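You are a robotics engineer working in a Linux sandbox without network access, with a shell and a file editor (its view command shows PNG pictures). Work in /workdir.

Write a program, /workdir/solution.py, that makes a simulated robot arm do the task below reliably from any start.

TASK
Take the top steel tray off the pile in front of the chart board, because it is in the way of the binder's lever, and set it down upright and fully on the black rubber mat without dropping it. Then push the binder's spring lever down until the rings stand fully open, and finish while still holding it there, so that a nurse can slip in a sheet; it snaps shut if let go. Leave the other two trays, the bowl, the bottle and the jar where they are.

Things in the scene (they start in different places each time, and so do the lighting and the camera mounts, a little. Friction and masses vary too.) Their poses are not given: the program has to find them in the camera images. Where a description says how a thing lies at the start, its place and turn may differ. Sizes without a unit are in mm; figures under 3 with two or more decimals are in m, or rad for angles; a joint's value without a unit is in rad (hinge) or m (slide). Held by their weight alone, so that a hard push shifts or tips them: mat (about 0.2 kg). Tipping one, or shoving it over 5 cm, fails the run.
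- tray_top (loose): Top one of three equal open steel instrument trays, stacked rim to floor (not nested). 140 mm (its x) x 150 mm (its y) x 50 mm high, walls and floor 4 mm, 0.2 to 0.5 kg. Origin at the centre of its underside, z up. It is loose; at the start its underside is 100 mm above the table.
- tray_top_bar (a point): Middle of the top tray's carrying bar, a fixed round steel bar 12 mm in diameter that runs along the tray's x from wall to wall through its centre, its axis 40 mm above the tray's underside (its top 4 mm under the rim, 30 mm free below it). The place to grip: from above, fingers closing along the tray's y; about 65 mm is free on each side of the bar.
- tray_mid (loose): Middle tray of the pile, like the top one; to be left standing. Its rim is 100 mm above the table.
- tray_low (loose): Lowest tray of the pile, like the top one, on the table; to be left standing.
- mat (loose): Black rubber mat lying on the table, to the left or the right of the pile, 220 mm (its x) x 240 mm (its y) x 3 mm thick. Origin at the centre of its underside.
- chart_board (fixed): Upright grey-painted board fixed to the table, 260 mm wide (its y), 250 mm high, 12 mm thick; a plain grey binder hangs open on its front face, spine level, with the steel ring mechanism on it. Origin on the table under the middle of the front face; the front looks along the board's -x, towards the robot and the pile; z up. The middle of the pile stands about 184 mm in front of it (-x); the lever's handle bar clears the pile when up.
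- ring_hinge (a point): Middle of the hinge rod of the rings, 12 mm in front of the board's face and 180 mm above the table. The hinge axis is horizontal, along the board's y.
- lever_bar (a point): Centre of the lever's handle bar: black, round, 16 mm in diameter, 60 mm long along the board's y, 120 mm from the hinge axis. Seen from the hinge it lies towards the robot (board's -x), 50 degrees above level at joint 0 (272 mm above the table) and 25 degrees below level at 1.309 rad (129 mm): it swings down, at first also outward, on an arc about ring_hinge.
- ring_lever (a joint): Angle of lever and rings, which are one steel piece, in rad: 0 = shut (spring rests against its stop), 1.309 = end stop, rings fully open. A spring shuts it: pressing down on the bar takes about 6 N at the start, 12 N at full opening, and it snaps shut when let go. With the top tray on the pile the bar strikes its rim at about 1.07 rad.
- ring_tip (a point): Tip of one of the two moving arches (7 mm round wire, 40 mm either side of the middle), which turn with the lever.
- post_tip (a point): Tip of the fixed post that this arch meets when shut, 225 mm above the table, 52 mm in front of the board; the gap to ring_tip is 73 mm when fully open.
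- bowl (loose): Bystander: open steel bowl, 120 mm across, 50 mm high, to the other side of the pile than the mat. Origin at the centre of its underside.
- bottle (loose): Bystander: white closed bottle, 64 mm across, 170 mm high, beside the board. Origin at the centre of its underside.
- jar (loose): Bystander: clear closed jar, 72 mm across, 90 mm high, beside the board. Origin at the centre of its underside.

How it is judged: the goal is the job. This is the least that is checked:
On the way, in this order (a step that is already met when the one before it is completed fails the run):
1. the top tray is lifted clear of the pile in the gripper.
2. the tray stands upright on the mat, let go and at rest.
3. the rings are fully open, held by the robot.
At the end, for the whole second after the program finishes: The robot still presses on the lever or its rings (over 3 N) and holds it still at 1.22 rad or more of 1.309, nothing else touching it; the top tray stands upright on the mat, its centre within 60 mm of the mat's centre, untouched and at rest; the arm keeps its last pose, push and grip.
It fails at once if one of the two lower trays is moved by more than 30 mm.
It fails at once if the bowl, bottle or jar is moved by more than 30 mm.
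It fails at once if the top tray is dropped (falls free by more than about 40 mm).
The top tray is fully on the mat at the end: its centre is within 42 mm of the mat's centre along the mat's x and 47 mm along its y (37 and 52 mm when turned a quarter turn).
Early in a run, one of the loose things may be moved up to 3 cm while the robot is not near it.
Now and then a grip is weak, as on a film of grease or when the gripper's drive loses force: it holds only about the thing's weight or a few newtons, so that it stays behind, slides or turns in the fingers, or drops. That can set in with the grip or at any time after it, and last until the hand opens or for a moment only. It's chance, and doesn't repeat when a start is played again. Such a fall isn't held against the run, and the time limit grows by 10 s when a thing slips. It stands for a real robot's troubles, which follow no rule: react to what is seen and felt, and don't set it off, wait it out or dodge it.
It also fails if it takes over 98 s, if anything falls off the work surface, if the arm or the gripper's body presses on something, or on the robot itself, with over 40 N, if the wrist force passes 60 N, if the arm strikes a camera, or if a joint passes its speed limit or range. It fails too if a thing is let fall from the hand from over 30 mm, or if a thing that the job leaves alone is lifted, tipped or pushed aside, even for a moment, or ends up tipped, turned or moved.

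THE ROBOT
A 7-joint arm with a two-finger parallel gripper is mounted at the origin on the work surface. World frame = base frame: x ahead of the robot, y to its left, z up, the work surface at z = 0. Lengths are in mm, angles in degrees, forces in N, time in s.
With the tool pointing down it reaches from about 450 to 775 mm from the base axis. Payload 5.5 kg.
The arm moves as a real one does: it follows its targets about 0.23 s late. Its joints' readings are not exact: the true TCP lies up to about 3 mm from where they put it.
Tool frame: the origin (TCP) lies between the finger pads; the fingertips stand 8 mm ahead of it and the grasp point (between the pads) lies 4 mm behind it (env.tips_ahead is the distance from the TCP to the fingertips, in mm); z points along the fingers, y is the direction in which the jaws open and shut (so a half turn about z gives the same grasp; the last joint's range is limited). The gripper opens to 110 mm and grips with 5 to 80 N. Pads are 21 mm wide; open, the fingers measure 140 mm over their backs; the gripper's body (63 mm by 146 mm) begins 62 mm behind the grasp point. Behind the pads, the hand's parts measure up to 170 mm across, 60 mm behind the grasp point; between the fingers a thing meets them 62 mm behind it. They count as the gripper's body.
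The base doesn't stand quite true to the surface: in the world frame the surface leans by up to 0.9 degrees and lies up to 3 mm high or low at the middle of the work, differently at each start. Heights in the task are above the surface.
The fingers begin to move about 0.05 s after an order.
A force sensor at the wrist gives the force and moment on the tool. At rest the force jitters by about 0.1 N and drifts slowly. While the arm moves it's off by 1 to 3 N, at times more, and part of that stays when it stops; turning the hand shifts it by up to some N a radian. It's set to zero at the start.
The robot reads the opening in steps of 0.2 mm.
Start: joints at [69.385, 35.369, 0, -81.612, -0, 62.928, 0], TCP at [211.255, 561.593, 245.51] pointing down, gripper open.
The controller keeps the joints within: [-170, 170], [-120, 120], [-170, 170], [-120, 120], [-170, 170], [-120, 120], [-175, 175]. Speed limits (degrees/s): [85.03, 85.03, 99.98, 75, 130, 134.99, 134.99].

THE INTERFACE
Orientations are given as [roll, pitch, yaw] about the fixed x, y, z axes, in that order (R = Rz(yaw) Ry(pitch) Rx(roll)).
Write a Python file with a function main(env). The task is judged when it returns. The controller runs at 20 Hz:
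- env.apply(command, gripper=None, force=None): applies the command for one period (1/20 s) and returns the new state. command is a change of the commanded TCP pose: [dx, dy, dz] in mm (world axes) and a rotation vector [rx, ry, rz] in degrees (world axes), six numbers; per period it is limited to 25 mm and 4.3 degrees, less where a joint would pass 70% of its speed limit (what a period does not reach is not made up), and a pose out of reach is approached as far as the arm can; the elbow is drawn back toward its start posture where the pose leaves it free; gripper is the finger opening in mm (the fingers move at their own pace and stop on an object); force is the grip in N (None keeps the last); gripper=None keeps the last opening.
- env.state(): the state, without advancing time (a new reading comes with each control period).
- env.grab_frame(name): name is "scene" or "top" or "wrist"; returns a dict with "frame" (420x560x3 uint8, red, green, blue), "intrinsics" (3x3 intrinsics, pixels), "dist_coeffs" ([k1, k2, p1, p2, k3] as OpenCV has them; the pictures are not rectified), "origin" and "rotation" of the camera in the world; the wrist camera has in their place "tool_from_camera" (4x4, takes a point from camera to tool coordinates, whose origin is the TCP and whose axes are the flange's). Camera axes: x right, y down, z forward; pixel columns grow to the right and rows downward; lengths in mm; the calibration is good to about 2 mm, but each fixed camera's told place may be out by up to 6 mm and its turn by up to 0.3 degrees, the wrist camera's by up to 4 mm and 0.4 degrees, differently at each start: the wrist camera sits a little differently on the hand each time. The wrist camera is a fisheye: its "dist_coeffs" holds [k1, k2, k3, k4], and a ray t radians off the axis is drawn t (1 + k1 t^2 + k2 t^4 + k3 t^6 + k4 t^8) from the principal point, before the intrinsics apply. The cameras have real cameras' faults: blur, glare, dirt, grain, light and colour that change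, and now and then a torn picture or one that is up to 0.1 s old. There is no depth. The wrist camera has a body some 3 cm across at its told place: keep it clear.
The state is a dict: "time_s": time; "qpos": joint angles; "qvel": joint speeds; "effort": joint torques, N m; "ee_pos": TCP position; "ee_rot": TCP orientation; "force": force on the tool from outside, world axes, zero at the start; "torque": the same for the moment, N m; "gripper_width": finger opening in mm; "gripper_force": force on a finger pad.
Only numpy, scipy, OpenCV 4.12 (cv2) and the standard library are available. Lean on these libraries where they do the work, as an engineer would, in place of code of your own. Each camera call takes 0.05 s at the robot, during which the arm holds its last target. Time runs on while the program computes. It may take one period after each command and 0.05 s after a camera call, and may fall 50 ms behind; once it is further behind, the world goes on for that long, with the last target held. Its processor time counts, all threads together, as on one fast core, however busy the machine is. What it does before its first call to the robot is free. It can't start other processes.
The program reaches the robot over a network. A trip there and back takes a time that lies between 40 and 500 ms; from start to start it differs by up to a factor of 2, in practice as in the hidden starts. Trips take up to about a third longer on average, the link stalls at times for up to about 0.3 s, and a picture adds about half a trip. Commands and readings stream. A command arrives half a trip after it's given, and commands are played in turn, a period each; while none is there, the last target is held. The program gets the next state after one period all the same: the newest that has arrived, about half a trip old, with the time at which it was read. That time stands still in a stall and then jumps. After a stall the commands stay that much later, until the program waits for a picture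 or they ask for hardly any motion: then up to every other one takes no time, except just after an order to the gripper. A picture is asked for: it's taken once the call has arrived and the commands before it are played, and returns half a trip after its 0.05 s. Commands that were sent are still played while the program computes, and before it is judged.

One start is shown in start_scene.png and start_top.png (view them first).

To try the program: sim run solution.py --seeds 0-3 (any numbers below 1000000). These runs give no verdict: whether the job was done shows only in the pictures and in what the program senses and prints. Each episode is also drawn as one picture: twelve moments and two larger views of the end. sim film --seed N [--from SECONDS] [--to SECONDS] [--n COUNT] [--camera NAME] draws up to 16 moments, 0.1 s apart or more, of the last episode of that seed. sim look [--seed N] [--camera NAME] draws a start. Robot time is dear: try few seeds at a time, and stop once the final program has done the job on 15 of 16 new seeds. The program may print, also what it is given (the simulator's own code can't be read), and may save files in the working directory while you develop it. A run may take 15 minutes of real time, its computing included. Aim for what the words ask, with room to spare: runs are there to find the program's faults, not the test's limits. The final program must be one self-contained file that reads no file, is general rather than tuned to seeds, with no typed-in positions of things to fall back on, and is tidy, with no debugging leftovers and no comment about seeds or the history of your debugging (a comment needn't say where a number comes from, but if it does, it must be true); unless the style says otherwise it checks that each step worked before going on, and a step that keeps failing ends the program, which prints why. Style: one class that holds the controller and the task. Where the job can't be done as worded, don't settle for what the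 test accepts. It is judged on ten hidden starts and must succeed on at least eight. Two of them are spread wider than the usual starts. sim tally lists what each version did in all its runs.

View /workdir/start_scene.png

View /workdir/start_top.png

```bash
cd /workdir; ls -la; sim --help; sim run --help; sim look --help; sim film --help; nproc; python3 -c "import cv2,scipy,numpy;print(cv2.__version__,scipy.__version__,numpy.__version__)"
```

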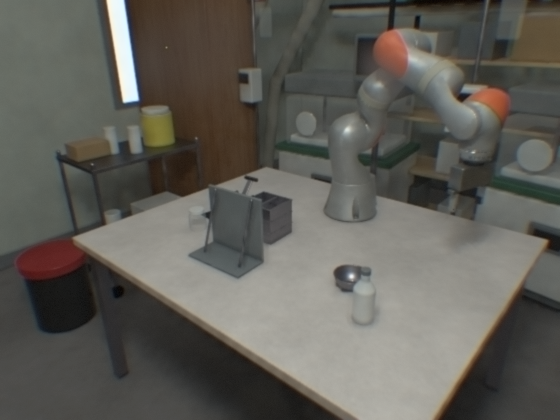

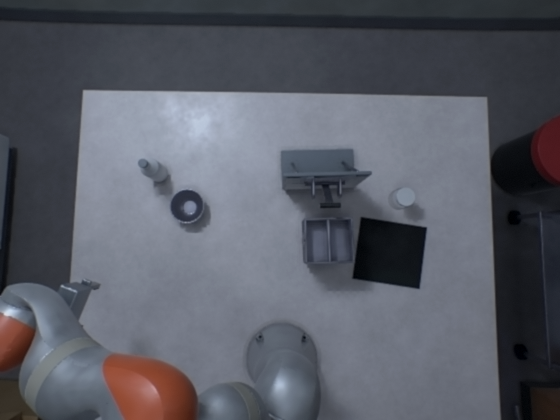

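```text
total 476
drwxr-xr-x  3 agent agent   4096 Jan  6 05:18 .
drwxr-xr-x 23 root  root    4096 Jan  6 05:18 ..
drwxr-xr-x  2 agent agent   4096 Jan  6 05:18 pics
-rw-r--r--  1 agent agent 254057 Jan  1  1970 start_scene.png
-rw-r--r--  1 agent agent 215152 Jan  1  1970 start_top.png
usage: sim [-h] {run,look,film,tally} ...

positional arguments:
  {run,look,film,tally}

options:
  -h, --help            show this help message and exit
usage: sim run [-h] [--seeds SEEDS] [--film] program

positional arguments:
  program

options:
  -h, --help     show this help message and exit
  --seeds SEEDS
  --film
usage: sim look [-h] [--seed SEED] [--camera CAMERA]

options:
  -h, --help       show this help message and exit
  --seed SEED
  --camera CAMERA
usage: sim film [-h] [--seed SEED] [--from START] [--to STOP] [--n N]
                [--camera CAMERA]

options:
  -h, --help       show this help message and exit
  --seed SEED
  --from START
  --to STOP
  --n N
  --camera CAMERA
4
4.12.0 1.16.1 2.3.5
```

```bash
cd /workdir; for s in 0 1 2 3 4 5; do sim look --seed $s --camera top; done; sim look --seed 0 --camera wrist; sim look --seed 1;  ls pics; sim tally
```

```text
picture: /workdir/pics/look_1.png
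picture: /workdir/pics/look_2.png
picture: /workdir/pics/look_3.png
picture: /workdir/pics/look_4.png
picture: /workdir/pics/look_5.png
picture: /workdir/pics/look_6.png
picture: /workdir/pics/look_7.png
picture: /workdir/pics/look_8.png
look_1.png
look_2.png
look_3.png
look_4.png
look_5.png
look_6.png
look_7.png
look_8.png
no runs yet
```

```bash
cd /workdir; python3 -c "
import cv2,numpy as np
im=[cv2.imread(f'pics/look_{i}.png') for i in range(1,9)]
print([i.shape for i in im])
cv2.imwrite('m.png',np.vstack([np.hstack(im[:3]),np.hstack(im[3:6])]))"
```

View /workdir/m.png

View /workdir/pics/look_7.png

```text
[(420, 560, 3), (420, 560, 3), (420, 560, 3), (420, 560, 3), (420, 560, 3), (420, 560, 3), (420, 560, 3), (420, 560, 3)]
```

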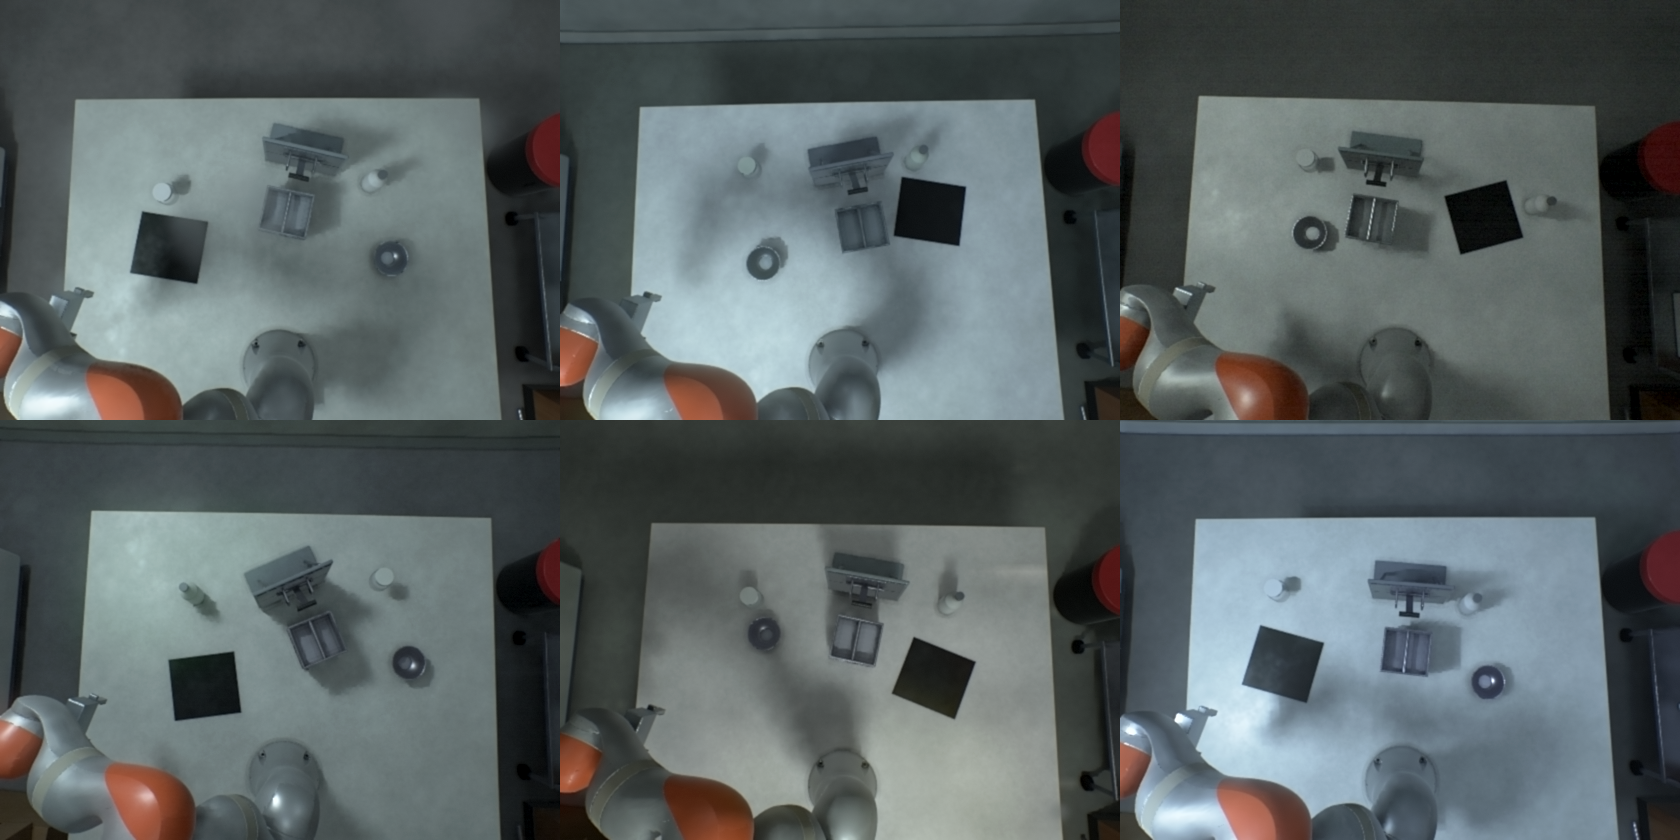

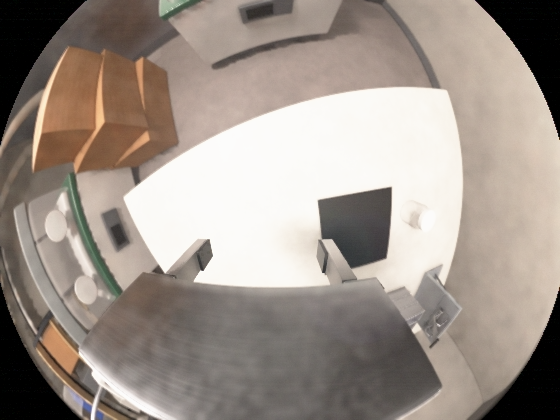

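```bash
cd /workdir; mkdir -p d; cat > probe.py <<'E'
import pickle, os, numpy as np
def main(env):
    s=env.state()
    fr={n:env.grab_frame(n) for n in ('top','scene','wrist')}
    fr['top2']=env.grab_frame('top')
    k=len(os.listdir('/workdir/d'))
    tag=abs(int(fr['top']['origin'][0]*1000))
    pickle.dump((s,fr),open(f'/workdir/d/p_{tag}.pkl','wb'))
    print(tag,s,env.state()['time_s'],env.tips_ahead,[a for a in dir(env) if a[0]!='_'])
    for n,f in fr.items(): print(n,{k:np.round(v,3).tolist() for k,v in f.items() if k!='frame'})
E
sim run probe.py --seeds 0-1; ls d pics
```

```text
seed 0: ran (3.83 s)
  peaks (forces smoothed over 0.04 s; joint_speed as a share of its limit): {'wrist_N': 0.03, 'joint_speed': 0.0}
  printed:
    395132 {'time_s': 0.0, 'qpos': array([ 6.93838359e+01,  3.53679361e+01,  2.59588416e-03, -8.16115610e+01,
           -1.18999891e-05,  6.29244227e+01,  2.56516528e-03]), 'qvel': array([-0.22222837, -0.09212529, -0.17742803,  0.00091984,  0.1049614 ,
            0.34614423,  0.03927625]), 'effort': array([-2.19431542e-01, -6.02650188e+01, -6.29500528e-01,  2.45823576e+01,
           -6.58241577e-01,  3.12083361e-02,  1.25651578e-02]), 'ee_pos': array([211.25260133, 561.61870542, 245.52151025]), 'ee_rot': array([ 1.79998504e+02,  9.60800378e-02, -1.10616610e+02]), 'force': array([0., 0., 0.]), 'torque': array([-0.00146493, -0.00094757, -0.00220349]), 'gripper_force': 0.0, 'gripper_width': 110.432} 2.35 8.0 ['Unreachable', 'apply', 'grab_frame', 'state', 'tips_ahead']
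    top {'intrinsics': [[370.37, 0.0, 279.5], [0.0, 370.37, 209.5], [0.0, 0.0, 1.0]], 'dist_coeffs': [-0.05, 0.06, 0.0, 0.0, 0.0], 'origin': [395.132, -11.968, 1308.434], 'rotation': [-173.726, 0.362, -90.421]}
    scene {'intrinsics': [[429.333, 0.0, 273.9], [0.0, 429.333, 209.733], [0.0, 0.0, 1.0]], 'dist_coeffs': [0.012, 0.0, 0.0, 0.0, 0.0], 'origin': [1544.641, 945.667, 847.278], 'rotation': [-115.971, -0.872, 132.335]}
    wrist {'intrinsics': [[156.742, 0.0, 279.588], [0.0, 156.742, 212.872], [0.0, 0.0, 1.0]], 'dist_coeffs': [0.072, -0.028, 0.003, -0.0], 'tool_from_camera': [[0.0, 0.95, 0.312, -81.306], [-1.0, 0.0, -0.001, -18.986], [-0.001, -0.312, 0.95, -129.528], [0.0, 0.0, 0.0, 1.0]]}
    top2 {'intrinsics': [[370.37, 0.0, 279.5], [0.0, 370.37, 209.5], [0.0, 0.0, 1.0]], 'dist_coeffs': [-0.05, 0.06, 0.0, 0.0, 0.0], 'origin': [395.132, -11.968, 1308.434], 'rotation': [-173.726, 0.362, -90.421]}
seed 1: ran (2.71 s)
  peaks (forces smoothed over 0.04 s; joint_speed as a share of its limit): {'wrist_N': 0.04, 'joint_speed': 0.0}
  printed:
    393783 {'time_s': 0.0, 'qpos': array([ 6.93854795e+01,  3.53694432e+01,  3.11887839e-04, -8.16131954e+01,
            4.58724442e-04,  6.29287709e+01, -6.89113576e-04]), 'qvel': array([-0.19260579, -0.01842033,  0.22803409,  0.17173418,  0.13503996,
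            0.17700757,  0.09360613]), 'effort': array([-7.06848035e-01, -5.98087116e+01, -8.53186336e-01,  2.48013129e+01,
           -6.74720664e-01, -7.03965372e-03,  1.23982565e-02]), 'ee_pos': array([211.24232247, 561.58308991, 245.49551291]), 'ee_rot': array([ 1.79999412e+02,  8.85905170e-02, -1.10613786e+02]), 'force': array([0., 0., 0.]), 'torque': array([ 0.00217442, -0.00497498,  0.0014719 ]), 'gripper_force': 0.0, 'gripper_width': 110.432} 1.3083 8.0 ['Unreachable', 'apply', 'grab_frame', 'state', 'tips_ahead']
    top {'intrinsics': [[370.37, 0.0, 279.5], [0.0, 370.37, 209.5], [0.0, 0.0, 1.0]], 'dist_coeffs': [-0.05, 0.06, 0.0, 0.0, 0.0], 'origin': [393.784, 10.62, 1328.345], 'rotation': [-173.884, 0.116, -91.151]}
    scene {'intrinsics': [[429.333, 0.0, 273.9], [0.0, 429.333, 209.733], [0.0, 0.0, 1.0]], 'dist_coeffs': [0.012, 0.0, 0.0, 0.0, 0.0], 'origin': [1557.036, 931.945, 784.819], 'rotation': [-114.401, -0.868, 131.425]}
    wrist {'intrinsics': [[156.742, 0.0, 279.588], [0.0, 156.742, 212.872], [0.0, 0.0, 1.0]], 'dist_coeffs': [0.072, -0.028, 0.003, -0.0], 'tool_from_camera': [[0.0, 0.95, 0.312, -81.305], [-1.0, 0.0, -0.001, -18.987], [-0.001, -0.312, 0.95, -129.527], [0.0, 0.0, 0.0, 1.0]]}
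    top2 {'intrinsics': [[370.37, 0.0, 279.5], [0.0, 370.37, 209.5], [0.0, 0.0, 1.0]], 'dist_coeffs': [-0.05, 0.06, 0.0, 0.0, 0.0], 'origin': [393.784, 10.62, 1328.345], 'rotation': [-173.884, 0.116, -91.151]}
2 run
d:
p_393783.pkl
p_395132.pkl

pics:
look_1.png
look_2.png
look_3.png
look_4.png
look_5.png
look_6.png
look_7.png
look_8.png
```

```bash
cd /workdir; mkdir -p looks; time (for s in $(seq 0 35); do p=$(sim look --seed $s --camera top | awk '{print $2}'); cp $p looks/t$s.png; done); python3 -c "
import cv2,numpy as np
im=[cv2.imread(f'looks/t{i}.png')[100:330,90:490] for i in range(6,36)]
cv2.imwrite('m.png',np.vstack([np.hstack(im[i:i+5]) for i in range(0,30,5)]))
im=[cv2.resize(cv2.imread(f'looks/t{i}.png')[120:280,220:380],None,fx=4,fy=4,interpolation=cv2.INTER_CUBIC) for i in range(6)]
cv2.imwrite('m2.png',np.vstack([np.hstack(im[i:i+3]) for i in range(0,6,3)]))"; sim tally
```

View /workdir/m.png

View /workdir/m2.png

```text
version 1, probe.py: 2 runs, on seeds 0-1; peak wrist force 0 N, highest fall 0 mm, largest shift of a thing to be left alone 0 mm
The program as it stands hasn't run.

real	0m50.810s
user	0m1.002s
sys	0m0.240s
```

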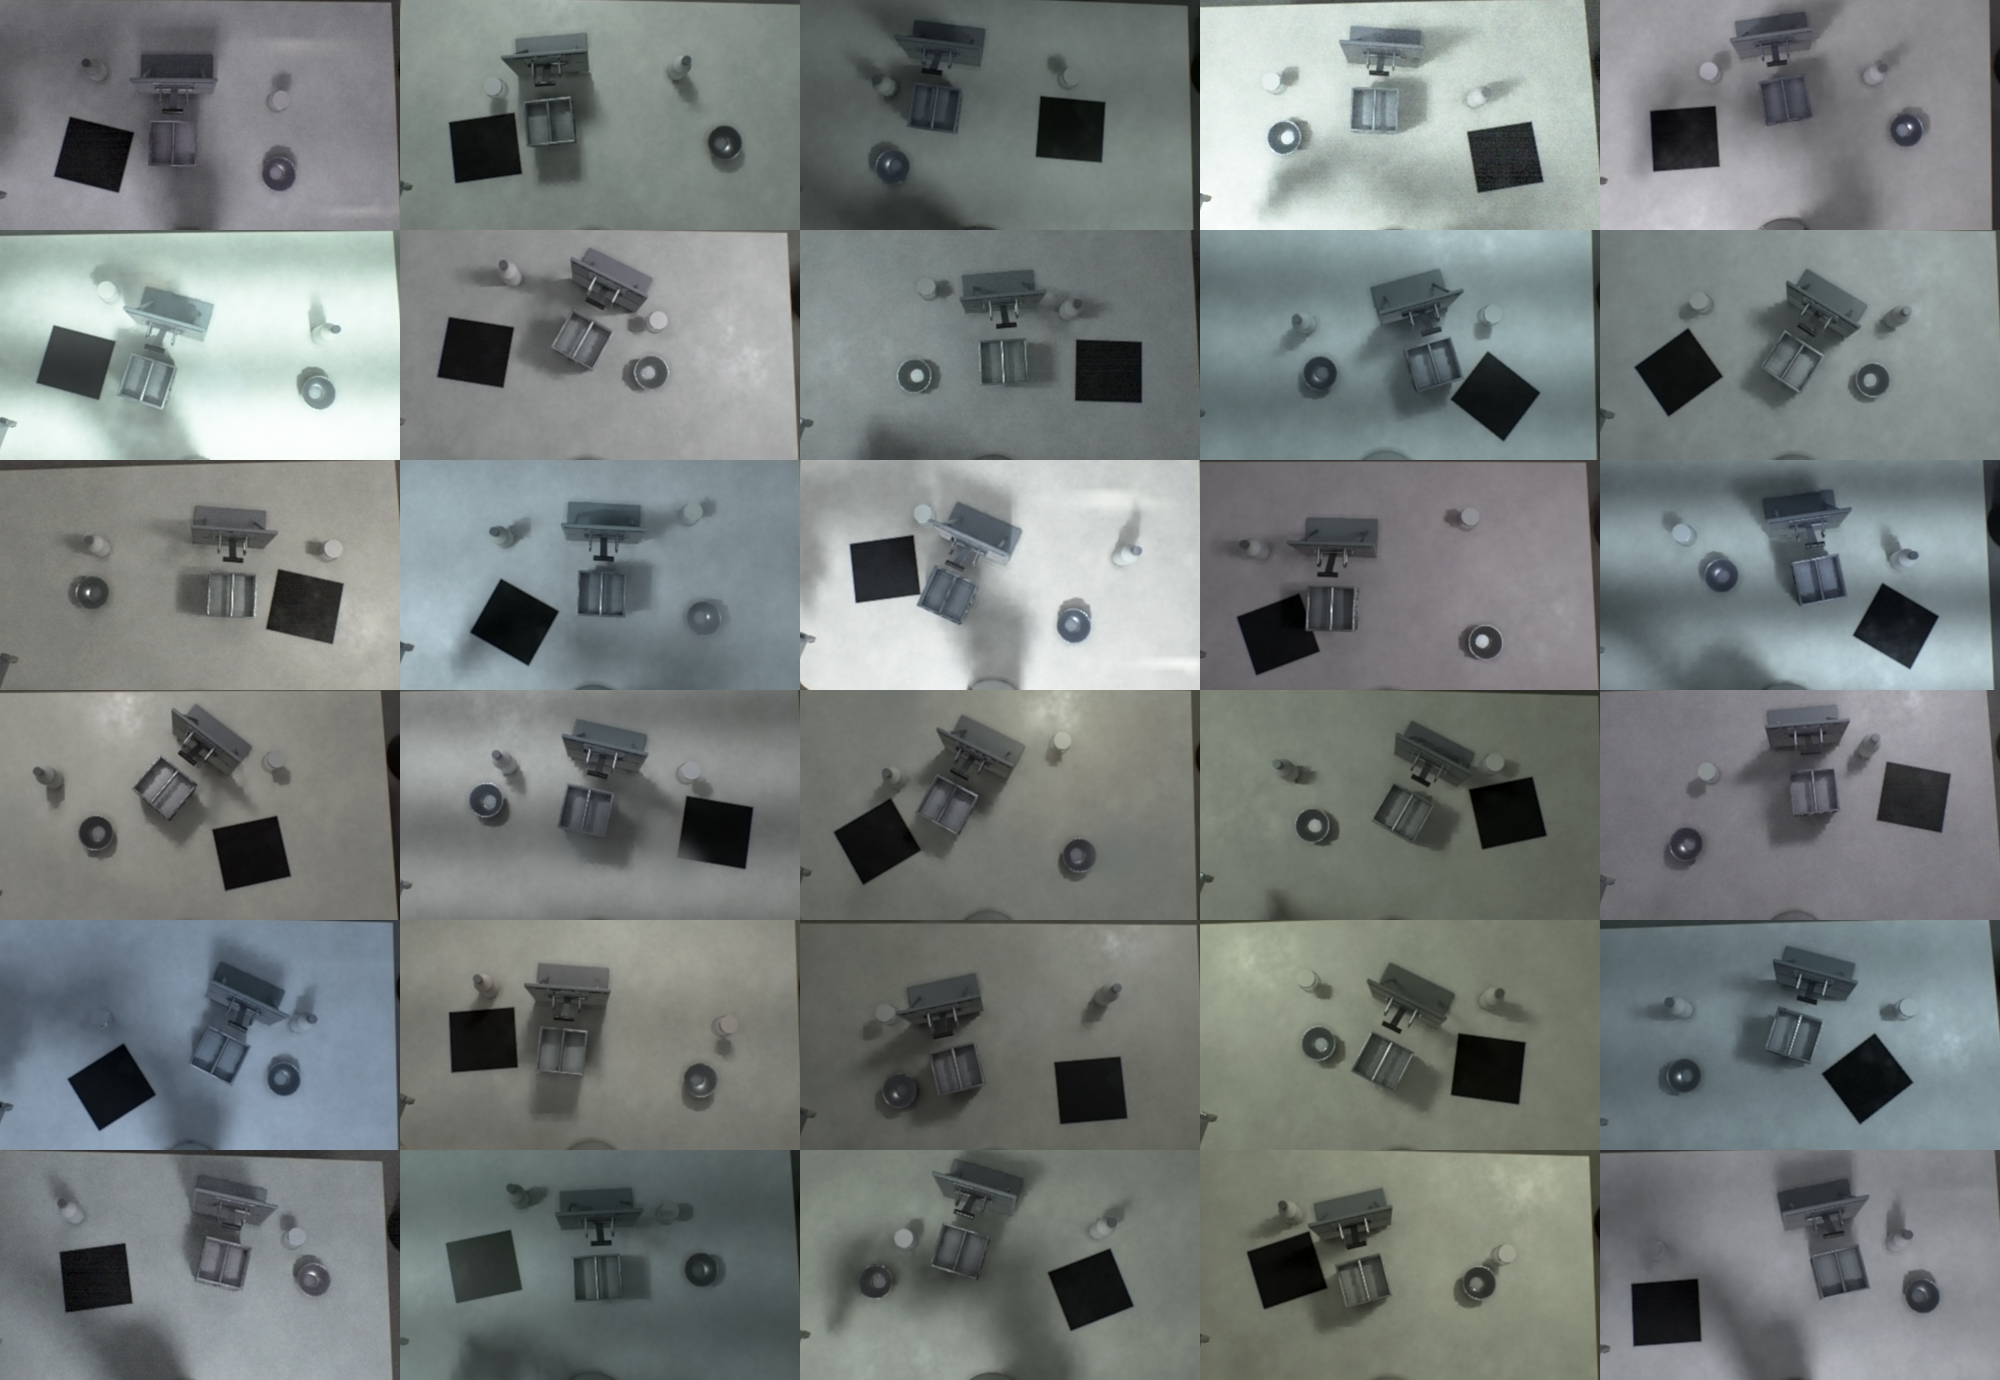

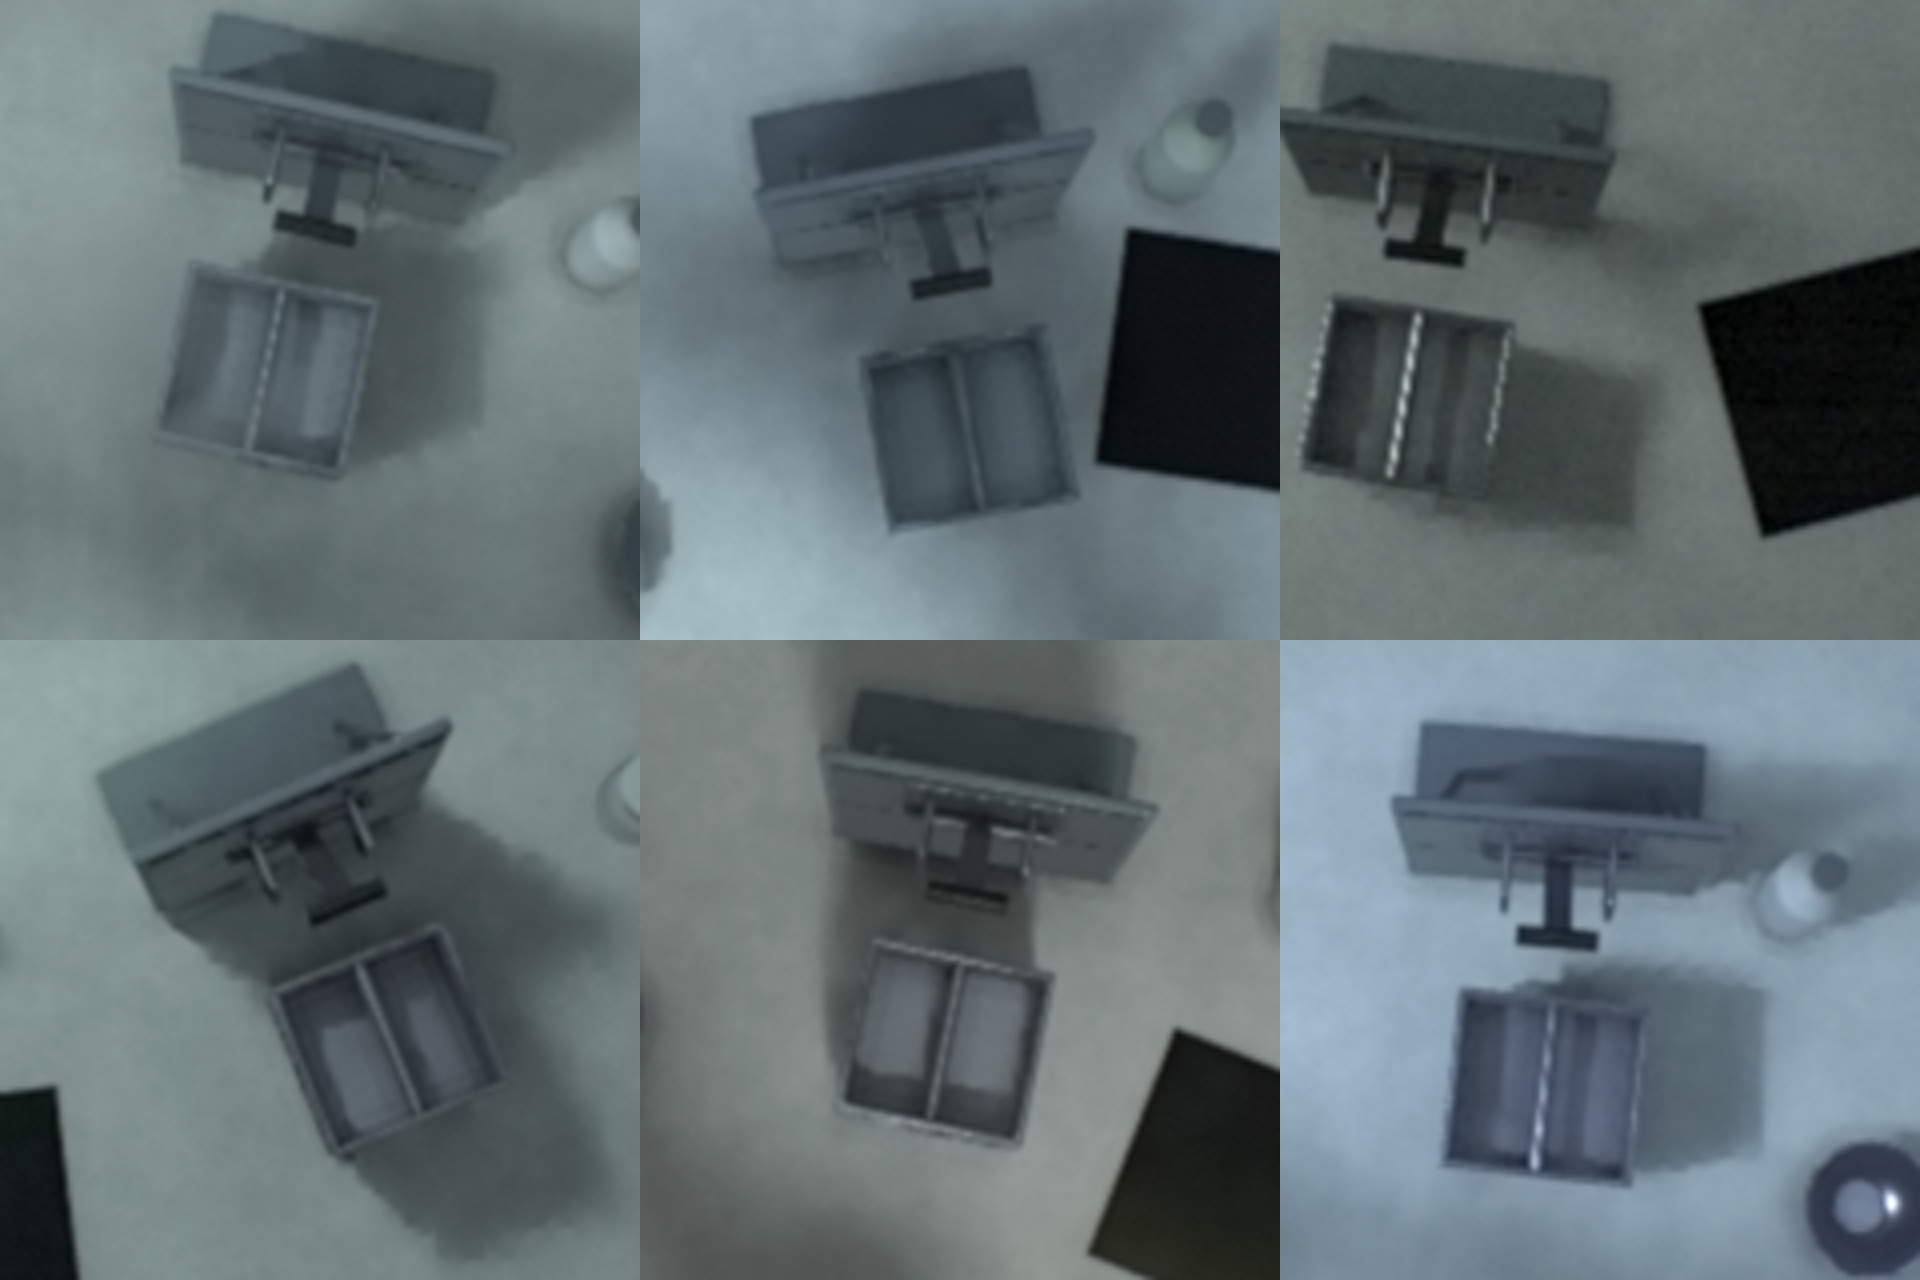

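```bash
cd /workdir; cat > vis.py <<'E'
import cv2, numpy as np
from scipy.spatial.transform import Rotation as Rot
def rot2(a):
    c,s=np.cos(np.radians(a)),np.sin(np.radians(a)); return np.array([[c,-s],[s,c]])
class View:
    def __init__(s,f,st=None):
        s.K=np.array(f['intrinsics']); s.D=np.array(f['dist_coeffs']); s.fish='tool_from_camera' in f
        s.rgb=f['frame']
        s.img=np.log(cv2.cvtColor(f['frame'],cv2.COLOR_RGB2GRAY).astype(np.float32)+12)
        if s.fish:
            T=np.array(f['tool_from_camera']); R=Rot.from_euler('xyz',st['ee_rot'],degrees=True).as_matrix()
            s.R=R@T[:3,:3]; s.o=st['ee_pos']+R@T[:3,3]
        else:
            s.R=Rot.from_euler('xyz',f['rotation'],degrees=True).as_matrix(); s.o=np.array(f['origin'])
    def project(s,P):
        c=(P-s.o)@s.R; r=np.hypot(c[...,0],c[...,1])+1e-9
        if s.fish:
            t=np.arctan2(r,c[...,2]); d=t*np.polyval([*s.D[::-1],1],t*t)
        else:
            t=r/c[...,2]; d=t*np.polyval([s.D[4],s.D[1],s.D[0],1],t*t)
        return c[...,:2]*(d/r)[...,None]*s.K[[0,1],[0,1]]+s.K[:2,2]
    def plan(s,c,half,z,res):
        g=np.arange(-int(half/res),int(half/res)+1)*res
        X,Y=np.meshgrid(c[0]+g,c[1]+g)
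        uv=s.project(np.dstack([X,Y,np.full_like(X,z)])).astype(np.float32)
        return cv2.remap(s.img,uv,None,cv2.INTER_LINEAR,borderMode=cv2.BORDER_REPLICATE)
def search(v,lines,c,half,z,res,yaws,sig):
    # lines: (axis along which it runs, cx, cy, length, kind, weight)
    im=cv2.GaussianBlur(v.plan(c,half,z,res),(0,0),sig); n=im.shape[0]//2
    out=[]
    for a in yaws:
        M=cv2.getRotationMatrix2D((n,n),float(a),1); r=cv2.warpAffine(im,M,im.shape,borderMode=cv2.BORDER_REPLICATE)
        tot=0
        for ax,cx,cy,L,kind,w in lines:
            o=2 if kind in('bright','dark') else 1
            d=cv2.Sobel(r,cv2.CV_32F,o*ax,o*(1-ax),ksize=3,scale={'bright':-1/.12,'dark':1/.5,'up':1/.8,'down':-1/.8}[kind])
            d=np.clip(d,-1,1); k=int(L/res)|1
            d=cv2.blur(d,(1,k) if ax else (k,1))
            tot=tot+w*cv2.warpAffine(d,np.float32([[1,0,-cx/res],[0,1,-cy/res]]),im.shape)
        _,m,_,p=cv2.minMaxLoc(tot)
        out.append((m/sum(l[5] for l in lines),*(c+rot2(a)@((np.array(p)-n)*res)),a))
    return sorted(out,reverse=True)
TRAY=[(0,0,73,130,'bright',1),(0,0,-73,130,'bright',1),(0,0,0,125,'bright',2),(1,68,0,140,'bright',1),(1,-68,0,140,'bright',1)]
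MAT=[(0,0,120,210,'up',1),(0,0,-120,210,'down',1),(1,110,0,230,'up',1),(1,-110,0,230,'down',1)]
LEV=[(1,0,0,56,'dark',2),(1,8,0,56,'up',1),(1,-8,0,56,'down',1),(0,0,30,14,'up',.7),(0,0,-30,14,'down',.7)]
E
cat > t1.py <<'E'
from vis import *
import time
ims=[]
for i in range(36):
    f=dict(frame=cv2.imread(f'looks/t{i}.png')[...,::-1].copy(),intrinsics=[[370.37,0,279.5],[0,370.37,209.5],[0,0,1]],dist_coeffs=[-.05,.06,0,0,0],origin=[395,0,1318],rotation=[-173.8,0,-90])
    v=View(f); t=time.time()
    T=search(v,TRAY,np.array([500,0]),400,148,2.5,np.arange(-90,90,3),1.0)
    M=search(v,MAT,np.array([450,0]),680,3,4,np.arange(-90,90,3),1.0)
    t0=T[0]; c=np.array(t0[1:3])+rot2(t0[3])@[95,0]
    L=search(v,LEV,c,70,272,2.5,t0[3]+np.arange(-15,16,3),1.0)
    alt=lambda T:next((x[0] for x in T if np.hypot(x[1]-T[0][1],x[2]-T[0][2])>25 or 15<abs(x[3]-T[0][3])<165),0)
    az=np.degrees(np.arctan2(t0[2],t0[1]))
    print(i,np.round(T[0],2),'alt %.2f r %.0f yaw-az %.0f'%(alt(T),np.hypot(*t0[1:3]),t0[3]-az),np.round(M[0],2),'r %.0f'%np.hypot(*M[0][1:3]),'L %.2f'%L[0][0],np.round(rot2(-t0[3])@(np.array(L[0][1:3])-t0[1:3])),L[0][3]-t0[3],'%.2f'%(time.time()-t))
    im=f['frame'][...,::-1].copy()
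    for b,(hx,hy),z in((T[0],(70,75),150),(M[0],(110,120),3),(L[0],(8,30),272)):
        P=np.array([[1,1],[1,-1],[-1,-1],[-1,1]])*[hx,hy]@rot2(b[3]).T+b[1:3]
        cv2.polylines(im,[v.project(np.c_[P,[z]*4]).round().astype(np.int32)],True,(0,0,255))
    ims.append(im[110:320,110:450])
cv2.imwrite('m.png',np.vstack([np.hstack(ims[i:i+6]) for i in range(0,36,6)]))
E
python3 t1.py
```

View /workdir/m.png

```text
0 [  0.69 515.92 -21.28 -12.  ] alt 0.49 r 516 yaw-az -10 [  1.   406.1  387.64  -9.  ] r 561 L 0.85 [ 95. -12.] 0 0.34
1 [ 5.6000e-01  6.8374e+02 -7.0850e+01 -7.8000e+01] alt 0.56 r 687 yaw-az -72 [   1.    532.19 -324.86   -9.  ] r 624 L 0.42 [37.  5.] 0 0.34
2 [  0.74 501.73  90.85  -9.  ] alt 0.55 r 510 yaw-az -19 [   1.    514.26 -301.65   15.  ] r 596 L 0.98 [85. -8.] 3 0.37
3 [   0.86  491.85 -118.28   21.  ] alt 0.46 r 506 yaw-az 35 [  1.   339.04 265.92   9.  ] r 431 L 0.91 [95.  7.] 3 0.40
4 [  0.73 488.56 -53.8  -12.  ] alt 0.50 r 492 yaw-az -6 [   1.    368.15 -331.36  -24.  ] r 495 L 0.78 [98. 10.] 0 0.36
5 [  0.67 450.41 -17.41  -6.  ] alt 0.60 r 451 yaw-az -4 [  1.   419.06 409.98 -15.  ] r 586 L 0.94 [100.   3.] 0 0.36
6 [ 5.10e-01  6.05e+02  7.75e+01 -9.00e+01] alt 0.48 r 610 yaw-az -97 [  1.   379.03 337.88 -15.  ] r 508 L 0.50 [140.  25.] 0 0.39
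7 [  0.8  486.15 131.77   6.  ] alt 0.46 r 504 yaw-az -9 [  1.   402.74 373.1    6.  ] r 549 L 0.91 [ 94. -12.] -3 0.37
8 [  0.69 530.63 177.39  -9.  ] alt 0.52 r 559 yaw-az -27 [   1.    467.63 -291.44   -6.  ] r 551 L 0.90 [93.  5.] 0 0.34
9 [  0.85 522.72  51.38  -3.  ] alt 0.55 r 525 yaw-az -9 [   1.   369.1 -409.7    9. ] r 551 L 0.94 [ 92. -15.] -3 0.31
10 [ 5.2000e-01  7.7787e+02  3.5100e+00 -8.1000e+01] alt 0.46 r 778 yaw-az -81 [  1.   434.98 372.47   6.  ] r 573 L 0.32 [45. -5.] 0 0.28
11 [  0.87 391.45 135.16 -18.  ] alt 0.44 r 414 yaw-az -37 [  1.   459.76 407.35 -15.  ] r 614 L 0.59 [100.  -5.] 3 0.29
12 [  0.9  523.66  20.98 -30.  ] alt 0.47 r 524 yaw-az -32 [  1.   493.45 402.15  -9.  ] r 637 L 0.87 [94. 12.] 6 0.29
13 [  0.75 462.15 -42.04   3.  ] alt 0.56 r 464 yaw-az 8 [   1.    427.6  -427.41   -3.  ] r 605 L 0.99 [85. -8.] 3 0.28
14 [   0.83  447.19 -140.97   15.  ] alt 0.50 r 469 yaw-az 32 [   1.    335.94 -376.02  -39.  ] r 504 L 0.84 [85.  0.] 0 0.29
15 [  0.87 455.04  -9.56 -33.  ] alt 0.51 r 455 yaw-az -32 [  1.   426.37 393.2   36.  ] r 580 L 0.83 [87. 12.] 0 0.28
16 [   0.73  450.36 -135.09   -3.  ] alt 0.54 r 470 yaw-az 14 [   1.    407.38 -412.14  -12.  ] r 580 L 0.96 [85. 17.] 0 0.29
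17 [  0.65 445.61 -34.7   -3.  ] alt 0.44 r 447 yaw-az 1 [  1.   352.94 263.88 -30.  ] r 441 L 0.93 [95. -0.] 6 0.30
18 [4.5000e-01 5.0658e+02 2.2442e+02 6.0000e+00] alt 0.43 r 554 yaw-az -18 [  1.   543.81 379.35   9.  ] r 663 L 0.75 [95. 20.] 0 0.30
19 [  0.7 390.  185.    0. ] alt 0.53 r 432 yaw-az -25 [  0.93 309.25 400.14  21.  ] r 506 L 0.94 [104.  -6.] -6 0.30
20 [  0.76 489.89 -96.72  12.  ] alt 0.56 r 499 yaw-az 23 [   1.    339.67 -375.09  -30.  ] r 506 L 0.75 [98.  5.] -6 0.27
21 [  0.82 568.02  80.03 -39.  ] alt 0.48 r 574 yaw-az -47 [   1.    350.91 -218.19    9.  ] r 413 L 0.88 [ 91. -18.] 3 0.28
22 [  0.77 490.37  14.83 -12.  ] alt 0.49 r 491 yaw-az -14 [   0.99  424.   -445.42   -9.  ] r 615 L 0.90 [ 94. -15.] -3 0.30
23 [  0.68 509.29 136.09 -30.  ] alt 0.46 r 527 yaw-az -45 [  1.   390.47 400.13  33.  ] r 559 L 0.91 [85. -6.] 3 0.29
24 [  0.75 483.08 -39.31 -30.  ] alt 0.56 r 485 yaw-az -25 [   1.    492.62 -422.53    9.  ] r 649 L 0.99 [92.  0.] 0 0.28
25 [  0.88 553.38 -77.34   6.  ] alt 0.45 r 559 yaw-az 14 [   1.    549.6  -445.06   -9.  ] r 707 L 0.78 [148.  10.] -3 0.29
26 [  0.86 440.02 -95.7  -27.  ] alt 0.53 r 450 yaw-az -15 [  1.   334.58 273.21  33.  ] r 432 L 0.83 [93. -0.] 3 0.29
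27 [  0.85 456.67  90.02  -6.  ] alt 0.50 r 465 yaw-az -17 [  1.   502.61 379.58   6.  ] r 630 L 0.92 [83. -6.] 3 0.31
28 [  0.91 401.17 104.23  12.  ] alt 0.48 r 414 yaw-az -3 [   1.    326.42 -354.86    6.  ] r 482 L 0.88 [95. 10.] 0 0.34
29 [  0.76 431.95  20.64 -27.  ] alt 0.47 r 432 yaw-az -30 [   1.    397.63 -356.19   -9.  ] r 534 L 0.99 [86. 16.] -3 0.33
30 [  0.73 515.16 -18.07 -18.  ] alt 0.51 r 515 yaw-az -16 [   1.    369.8  -275.97   39.  ] r 461 L 0.97 [83. -6.] 3 0.32
31 [   0.71  512.4  -109.98  -12.  ] alt 0.54 r 524 yaw-az 0 [  1.   475.39 332.47   6.  ] r 580 L 0.65 [98. 10.] 0 0.30
32 [  0.74 473.58 -21.41   3.  ] alt 0.48 r 474 yaw-az 6 [  1.   512.92 377.33  12.  ] r 637 L 0.92 [ 80. -15.] 0 0.33
33 [  0.74 549.86  96.83 -18.  ] alt 0.57 r 558 yaw-az -28 [   1.    439.71 -363.85   21.  ] r 571 L 0.81 [100.   8.] 3 0.32
34 [  0.81 459.8   82.4   15.  ] alt 0.57 r 467 yaw-az 5 [  1.   499.58 365.19  18.  ] r 619 L 0.93 [ 89. -12.] -3 0.32
35 [   0.56  479.68 -144.89   12.  ] alt 0.53 r 501 yaw-az 29 [  1.   351.87 436.13   6.  ] r 560 L 0.87 [107.  -3.] -3 0.29
```

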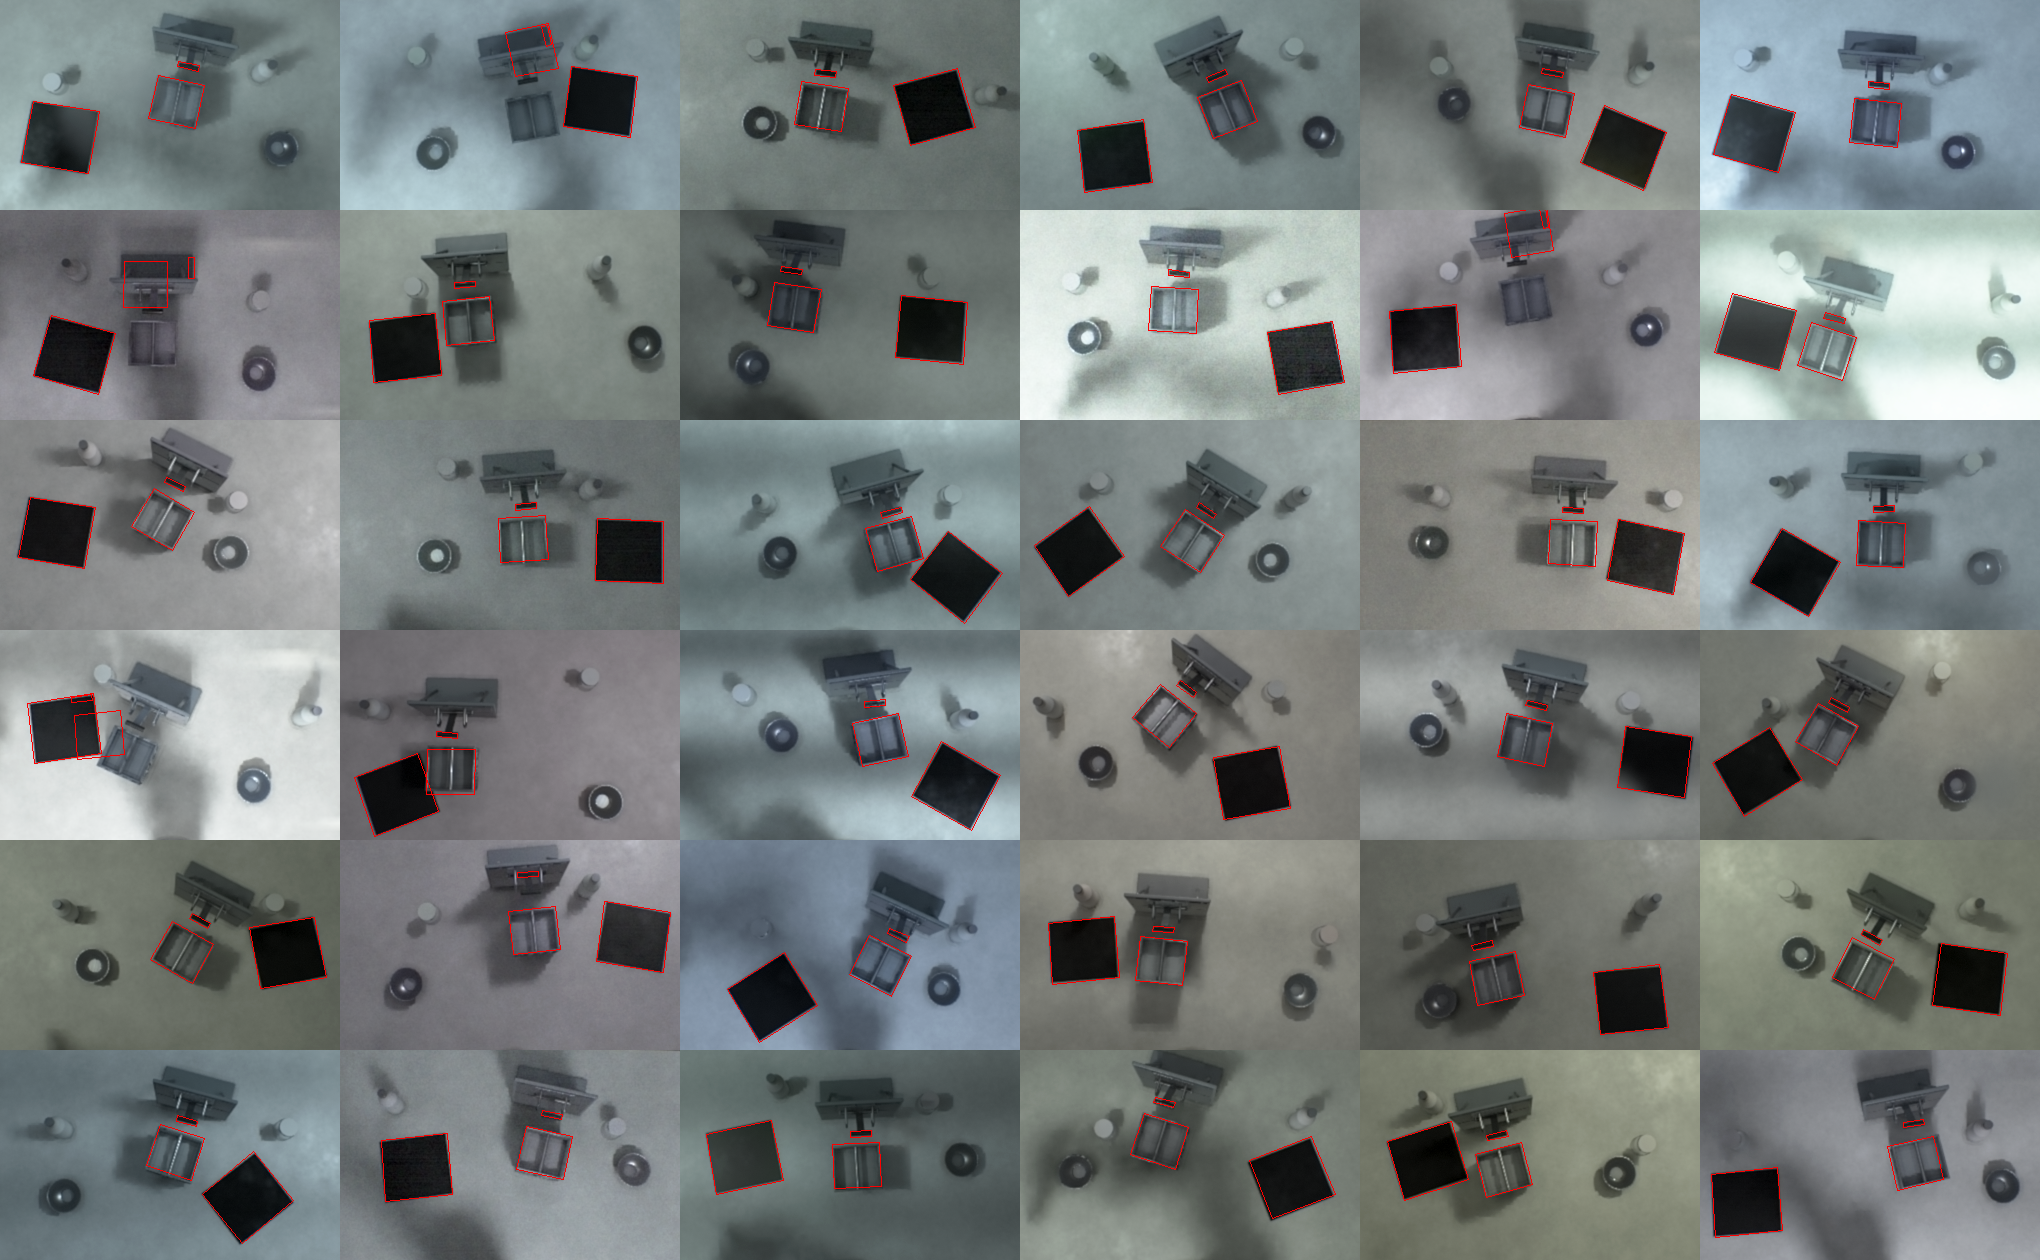

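```bash
cd /workdir; cat >> vis.py <<'E'
GAIN={'bright':-1/.12,'dark':1/.5,'up':1/.5,'down':-1/.5,'edge':1/.5}
def shift(d,x,y): return cv2.warpAffine(d,np.float32([[1,0,-x],[0,1,-y]]),d.shape)
def maps(v,lines,c,half,z,res,yaws,sig=1.0):
    im=cv2.GaussianBlur(v.plan(c,half,z,res),(0,0),sig); n=im.shape[0]//2
    out=[]
    for a in yaws:
        M=cv2.getRotationMatrix2D((n,n),float(a),1); r=cv2.warpAffine(im,M,im.shape,borderMode=cv2.BORDER_REPLICATE)
        tot=0
        for ax,cx,cy,L,kind,w in lines:
            o=2 if kind in('bright','dark') else 1
            d=cv2.Sobel(r,cv2.CV_32F,o*ax,o*(1-ax),ksize=3,scale=GAIN[kind])
            d=np.clip(d,-1,1); k=int(L/res)|1
            d=cv2.blur(d,(1,k) if ax else (k,1))
            if kind=='edge': d=abs(d)
            tot=tot+w*shift(d,cx/res,cy/res)
        out.append(tot/sum(l[5] for l in lines))
    return np.array(out)
def peak(m,c,res,yaws):
    k,j,i=np.unravel_index(m.argmax(),m.shape); n=m.shape[1]//2
    return np.array([m.max(),*(c+rot2(yaws[k])@((np.array([i,j])-n)*res)),yaws[k]])
TRAY=[(0,0,73,130,'bright',1),(0,0,-73,130,'bright',1),(0,0,0,125,'bright',2),(1,68,0,140,'bright',1),(1,-68,0,140,'bright',1),
(0,0,70,125,'up',.7),(0,0,-70,125,'down',.7),(1,65,0,135,'up',.7),(1,-65,0,135,'down',.7),(0,0,6,120,'down',.7),(0,0,-6,120,'up',.7)]
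LEV=[(1,0,0,56,'dark',2),(1,8,0,56,'up',.5),(1,-8,0,56,'down',1),(0,0,30,14,'up',.7),(0,0,-30,14,'down',.7),(0,25,9,30,'up',.5),(0,25,-9,30,'down',.5)]
E
cat > t1.py <<'E'
from vis import *
import time
ims=[]
np.set_printoptions(suppress=True)
for i in range(36):
    f=dict(frame=cv2.imread(f'looks/t{i}.png')[...,::-1].copy(),intrinsics=[[370.37,0,279.5],[0,370.37,209.5],[0,0,1]],dist_coeffs=[-.05,.06,0,0,0],origin=[395,0,1318],rotation=[-173.8,0,-90])
    v=View(f); t=time.time(); c=np.array([550,0]); Y=np.arange(-90,90,3); res=2.5
    T=maps(v,TRAY,c,450,148,res,Y); L=maps(v,LEV,c,450,272,res,Y)
    J=np.array([a+shift(cv2.dilate(b,np.ones((21,15))),95/res,0) for a,b in zip(T,L)])
    p=peak(J,c,res,Y); pt=peak(T,c,res,Y); pl=peak(L,c,res,Y)
    def alt(J,p):
        a=[peak(J[k:k+1],c,res,Y[k:k+1]) for k in range(len(Y))]
        return max([x[0] for x in a if np.hypot(*(x[1:3]-p[1:3]))>25 or 15<abs(x[3]-p[3])<165])
    print(i,p.round(2),'alt %.2f | tray %.2f alt %.2f d %.0f | lev %.2f alt %.2f'%(alt(J,p),pt[0],alt(T,pt),np.hypot(*(p-pt)[1:3]),pl[0],alt(L,pl)),(rot2(-p[3])@(pl-p)[1:3]).round(),round(time.time()-t,2))
E
python3 t1.py
```

```text
0 [  1.52 514.94 -20.66 -12.  ] alt 1.09 | tray 0.64 alt 0.54 d 0 | lev 0.88 alt 0.61 [ 98. -12.] 0.77
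1 [  1.41 462.3  -69.58   9.  ] alt 0.98 | tray 0.56 alt 0.56 d 223 | lev 0.86 alt 0.71 [100.   5.] 0.7
2 [  1.75 501.18  91.26  -9.  ] alt 1.19 | tray 0.76 alt 0.51 d 0 | lev 0.99 alt 0.82 [86. -9.] 0.69
3 [   1.69  491.23 -118.96   21.  ] alt 1.03 | tray 0.82 alt 0.43 d 0 | lev 0.90 alt 0.69 [94. 10.] 0.73
4 [  1.54 487.58 -53.18 -12.  ] alt 0.96 | tray 0.71 alt 0.51 d 0 | lev 0.85 alt 0.65 [98. 10.] 0.83
5 [  1.68 450.16 -17.16  -6.  ] alt 1.11 | tray 0.72 alt 0.61 d 0 | lev 0.98 alt 0.66 [101.   3.] 0.78
6 [  1.32 415.    52.5    0.  ] alt 1.11 | tray 0.52 alt 0.44 d 0 | lev 0.81 alt 0.80 [ -5. 119.] 0.81
7 [  1.55 485.9  131.52   6.  ] alt 1.01 | tray 0.71 alt 0.43 d 0 | lev 0.84 alt 0.70 [ 94. -15.] 0.88
8 [  1.56 530.07 177.81  -9.  ] alt 1.13 | tray 0.69 alt 0.51 d 2 | lev 0.88 alt 0.66 [93.  0.] 0.82
9 [  1.71 522.66  51.5   -3.  ] alt 1.23 | tray 0.78 alt 0.54 d 0 | lev 0.94 alt 0.80 [ 92. -16.] 0.86
10 [  1.44 555.06  15.99   9.  ] alt 1.06 | tray 0.58 alt 0.55 d 225 | lev 0.90 alt 0.73 [94.  7.] 0.75
11 [  1.49 391.64 135.57 -18.  ] alt 0.89 | tray 0.83 alt 0.43 d 0 | lev 0.66 alt 0.56 [102.  -7.] 0.68
12 [  1.63 524.35  20.58 -30.  ] alt 1.05 | tray 0.84 alt 0.42 d 0 | lev 0.79 alt 0.73 [93. 13.] 0.7
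13 [  1.74 461.96 -39.66   3.  ] alt 1.15 | tray 0.75 alt 0.48 d 0 | lev 0.99 alt 0.70 [ 85. -10.] 0.72
14 [   1.49  448.07 -141.19   15.  ] alt 1.19 | tray 0.68 alt 0.45 d 0 | lev 0.82 alt 0.67 [85.  2.] 0.76
15 [  1.55 454.42  -9.47 -33.  ] alt 0.95 | tray 0.73 alt 0.52 d 0 | lev 0.82 alt 0.70 [88. 15.] 0.82
16 [   1.7   450.3  -134.97   -3.  ] alt 1.16 | tray 0.71 alt 0.55 d 0 | lev 0.98 alt 0.67 [85. 18.] 0.82
17 [  1.65 445.55 -34.58  -3.  ] alt 1.15 | tray 0.72 alt 0.44 d 0 | lev 0.94 alt 0.89 [96.  1.] 0.79
18 [  1.34 439.92 133.84 -24.  ] alt 1.00 | tray 0.52 alt 0.44 d 0 | lev 0.82 alt 0.67 [90.  0.] 0.73
19 [  1.72 402.5  185.     0.  ] alt 1.24 | tray 0.77 alt 0.40 d 0 | lev 0.98 alt 0.73 [91. -8.] 0.77
20 [  1.39 490.83 -94.36  12.  ] alt 1.20 | tray 0.65 alt 0.50 d 0 | lev 0.76 alt 0.65 [97.  3.] 0.7
21 [  1.59 568.06  81.89 -39.  ] alt 1.19 | tray 0.66 alt 0.49 d 0 | lev 0.93 alt 0.71 [ 92. -20.] 0.68
22 [  1.53 491.83  14.92 -12.  ] alt 1.07 | tray 0.66 alt 0.48 d 0 | lev 0.90 alt 0.67 [ 92. -17.] 0.7
23 [  1.44 510.8  137.82 -27.  ] alt 1.11 | tray 0.53 alt 0.42 d 0 | lev 0.93 alt 0.75 [ 85. -14.] 0.75
24 [  1.77 483.77 -39.71 -30.  ] alt 1.19 | tray 0.78 alt 0.59 d 0 | lev 0.99 alt 0.76 [91. -2.] 0.68
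25 [  1.38 553.13 -77.6    6.  ] alt 0.99 | tray 0.72 alt 0.39 d 0 | lev 0.71 alt 0.67 [149.  10.] 0.64
26 [  1.64 439.71 -95.32 -27.  ] alt 0.99 | tray 0.73 alt 0.52 d 0 | lev 0.93 alt 0.70 [92.  2.] 0.65
27 [  1.36 456.42  90.28  -6.  ] alt 1.11 | tray 0.65 alt 0.54 d 0 | lev 0.75 alt 0.75 [83. -3.] 0.72
28 [  1.64 400.18 103.62  12.  ] alt 0.98 | tray 0.83 alt 0.48 d 1 | lev 0.81 alt 0.70 [95. 10.] 0.74
29 [  1.74 431.64  21.02 -27.  ] alt 1.19 | tray 0.74 alt 0.45 d 0 | lev 0.99 alt 0.80 [86. 16.] 0.65
30 [  1.68 515.35 -17.66 -18.  ] alt 1.27 | tray 0.71 alt 0.44 d 0 | lev 0.98 alt 0.72 [82. -7.] 0.74
31 [   1.26  511.42 -109.37  -12.  ] alt 1.08 | tray 0.62 alt 0.49 d 0 | lev 0.72 alt 0.71 [-211.  425.] 0.68
32 [  1.63 473.52 -21.53   3.  ] alt 1.16 | tray 0.68 alt 0.43 d 0 | lev 0.95 alt 0.66 [ 80. -15.] 0.69
33 [  1.57 550.05  97.24 -18.  ] alt 0.96 | tray 0.69 alt 0.58 d 0 | lev 0.88 alt 0.70 [100.   5.] 0.7
34 [  1.73 460.69  82.18  15.  ] alt 1.00 | tray 0.78 alt 0.58 d 0 | lev 0.96 alt 0.69 [ 87. -11.] 0.71
35 [   1.4   484.26 -159.66   12.  ] alt 0.96 | tray 0.54 alt 0.51 d 240 | lev 0.90 alt 0.68 [105.  15.] 0.79
```

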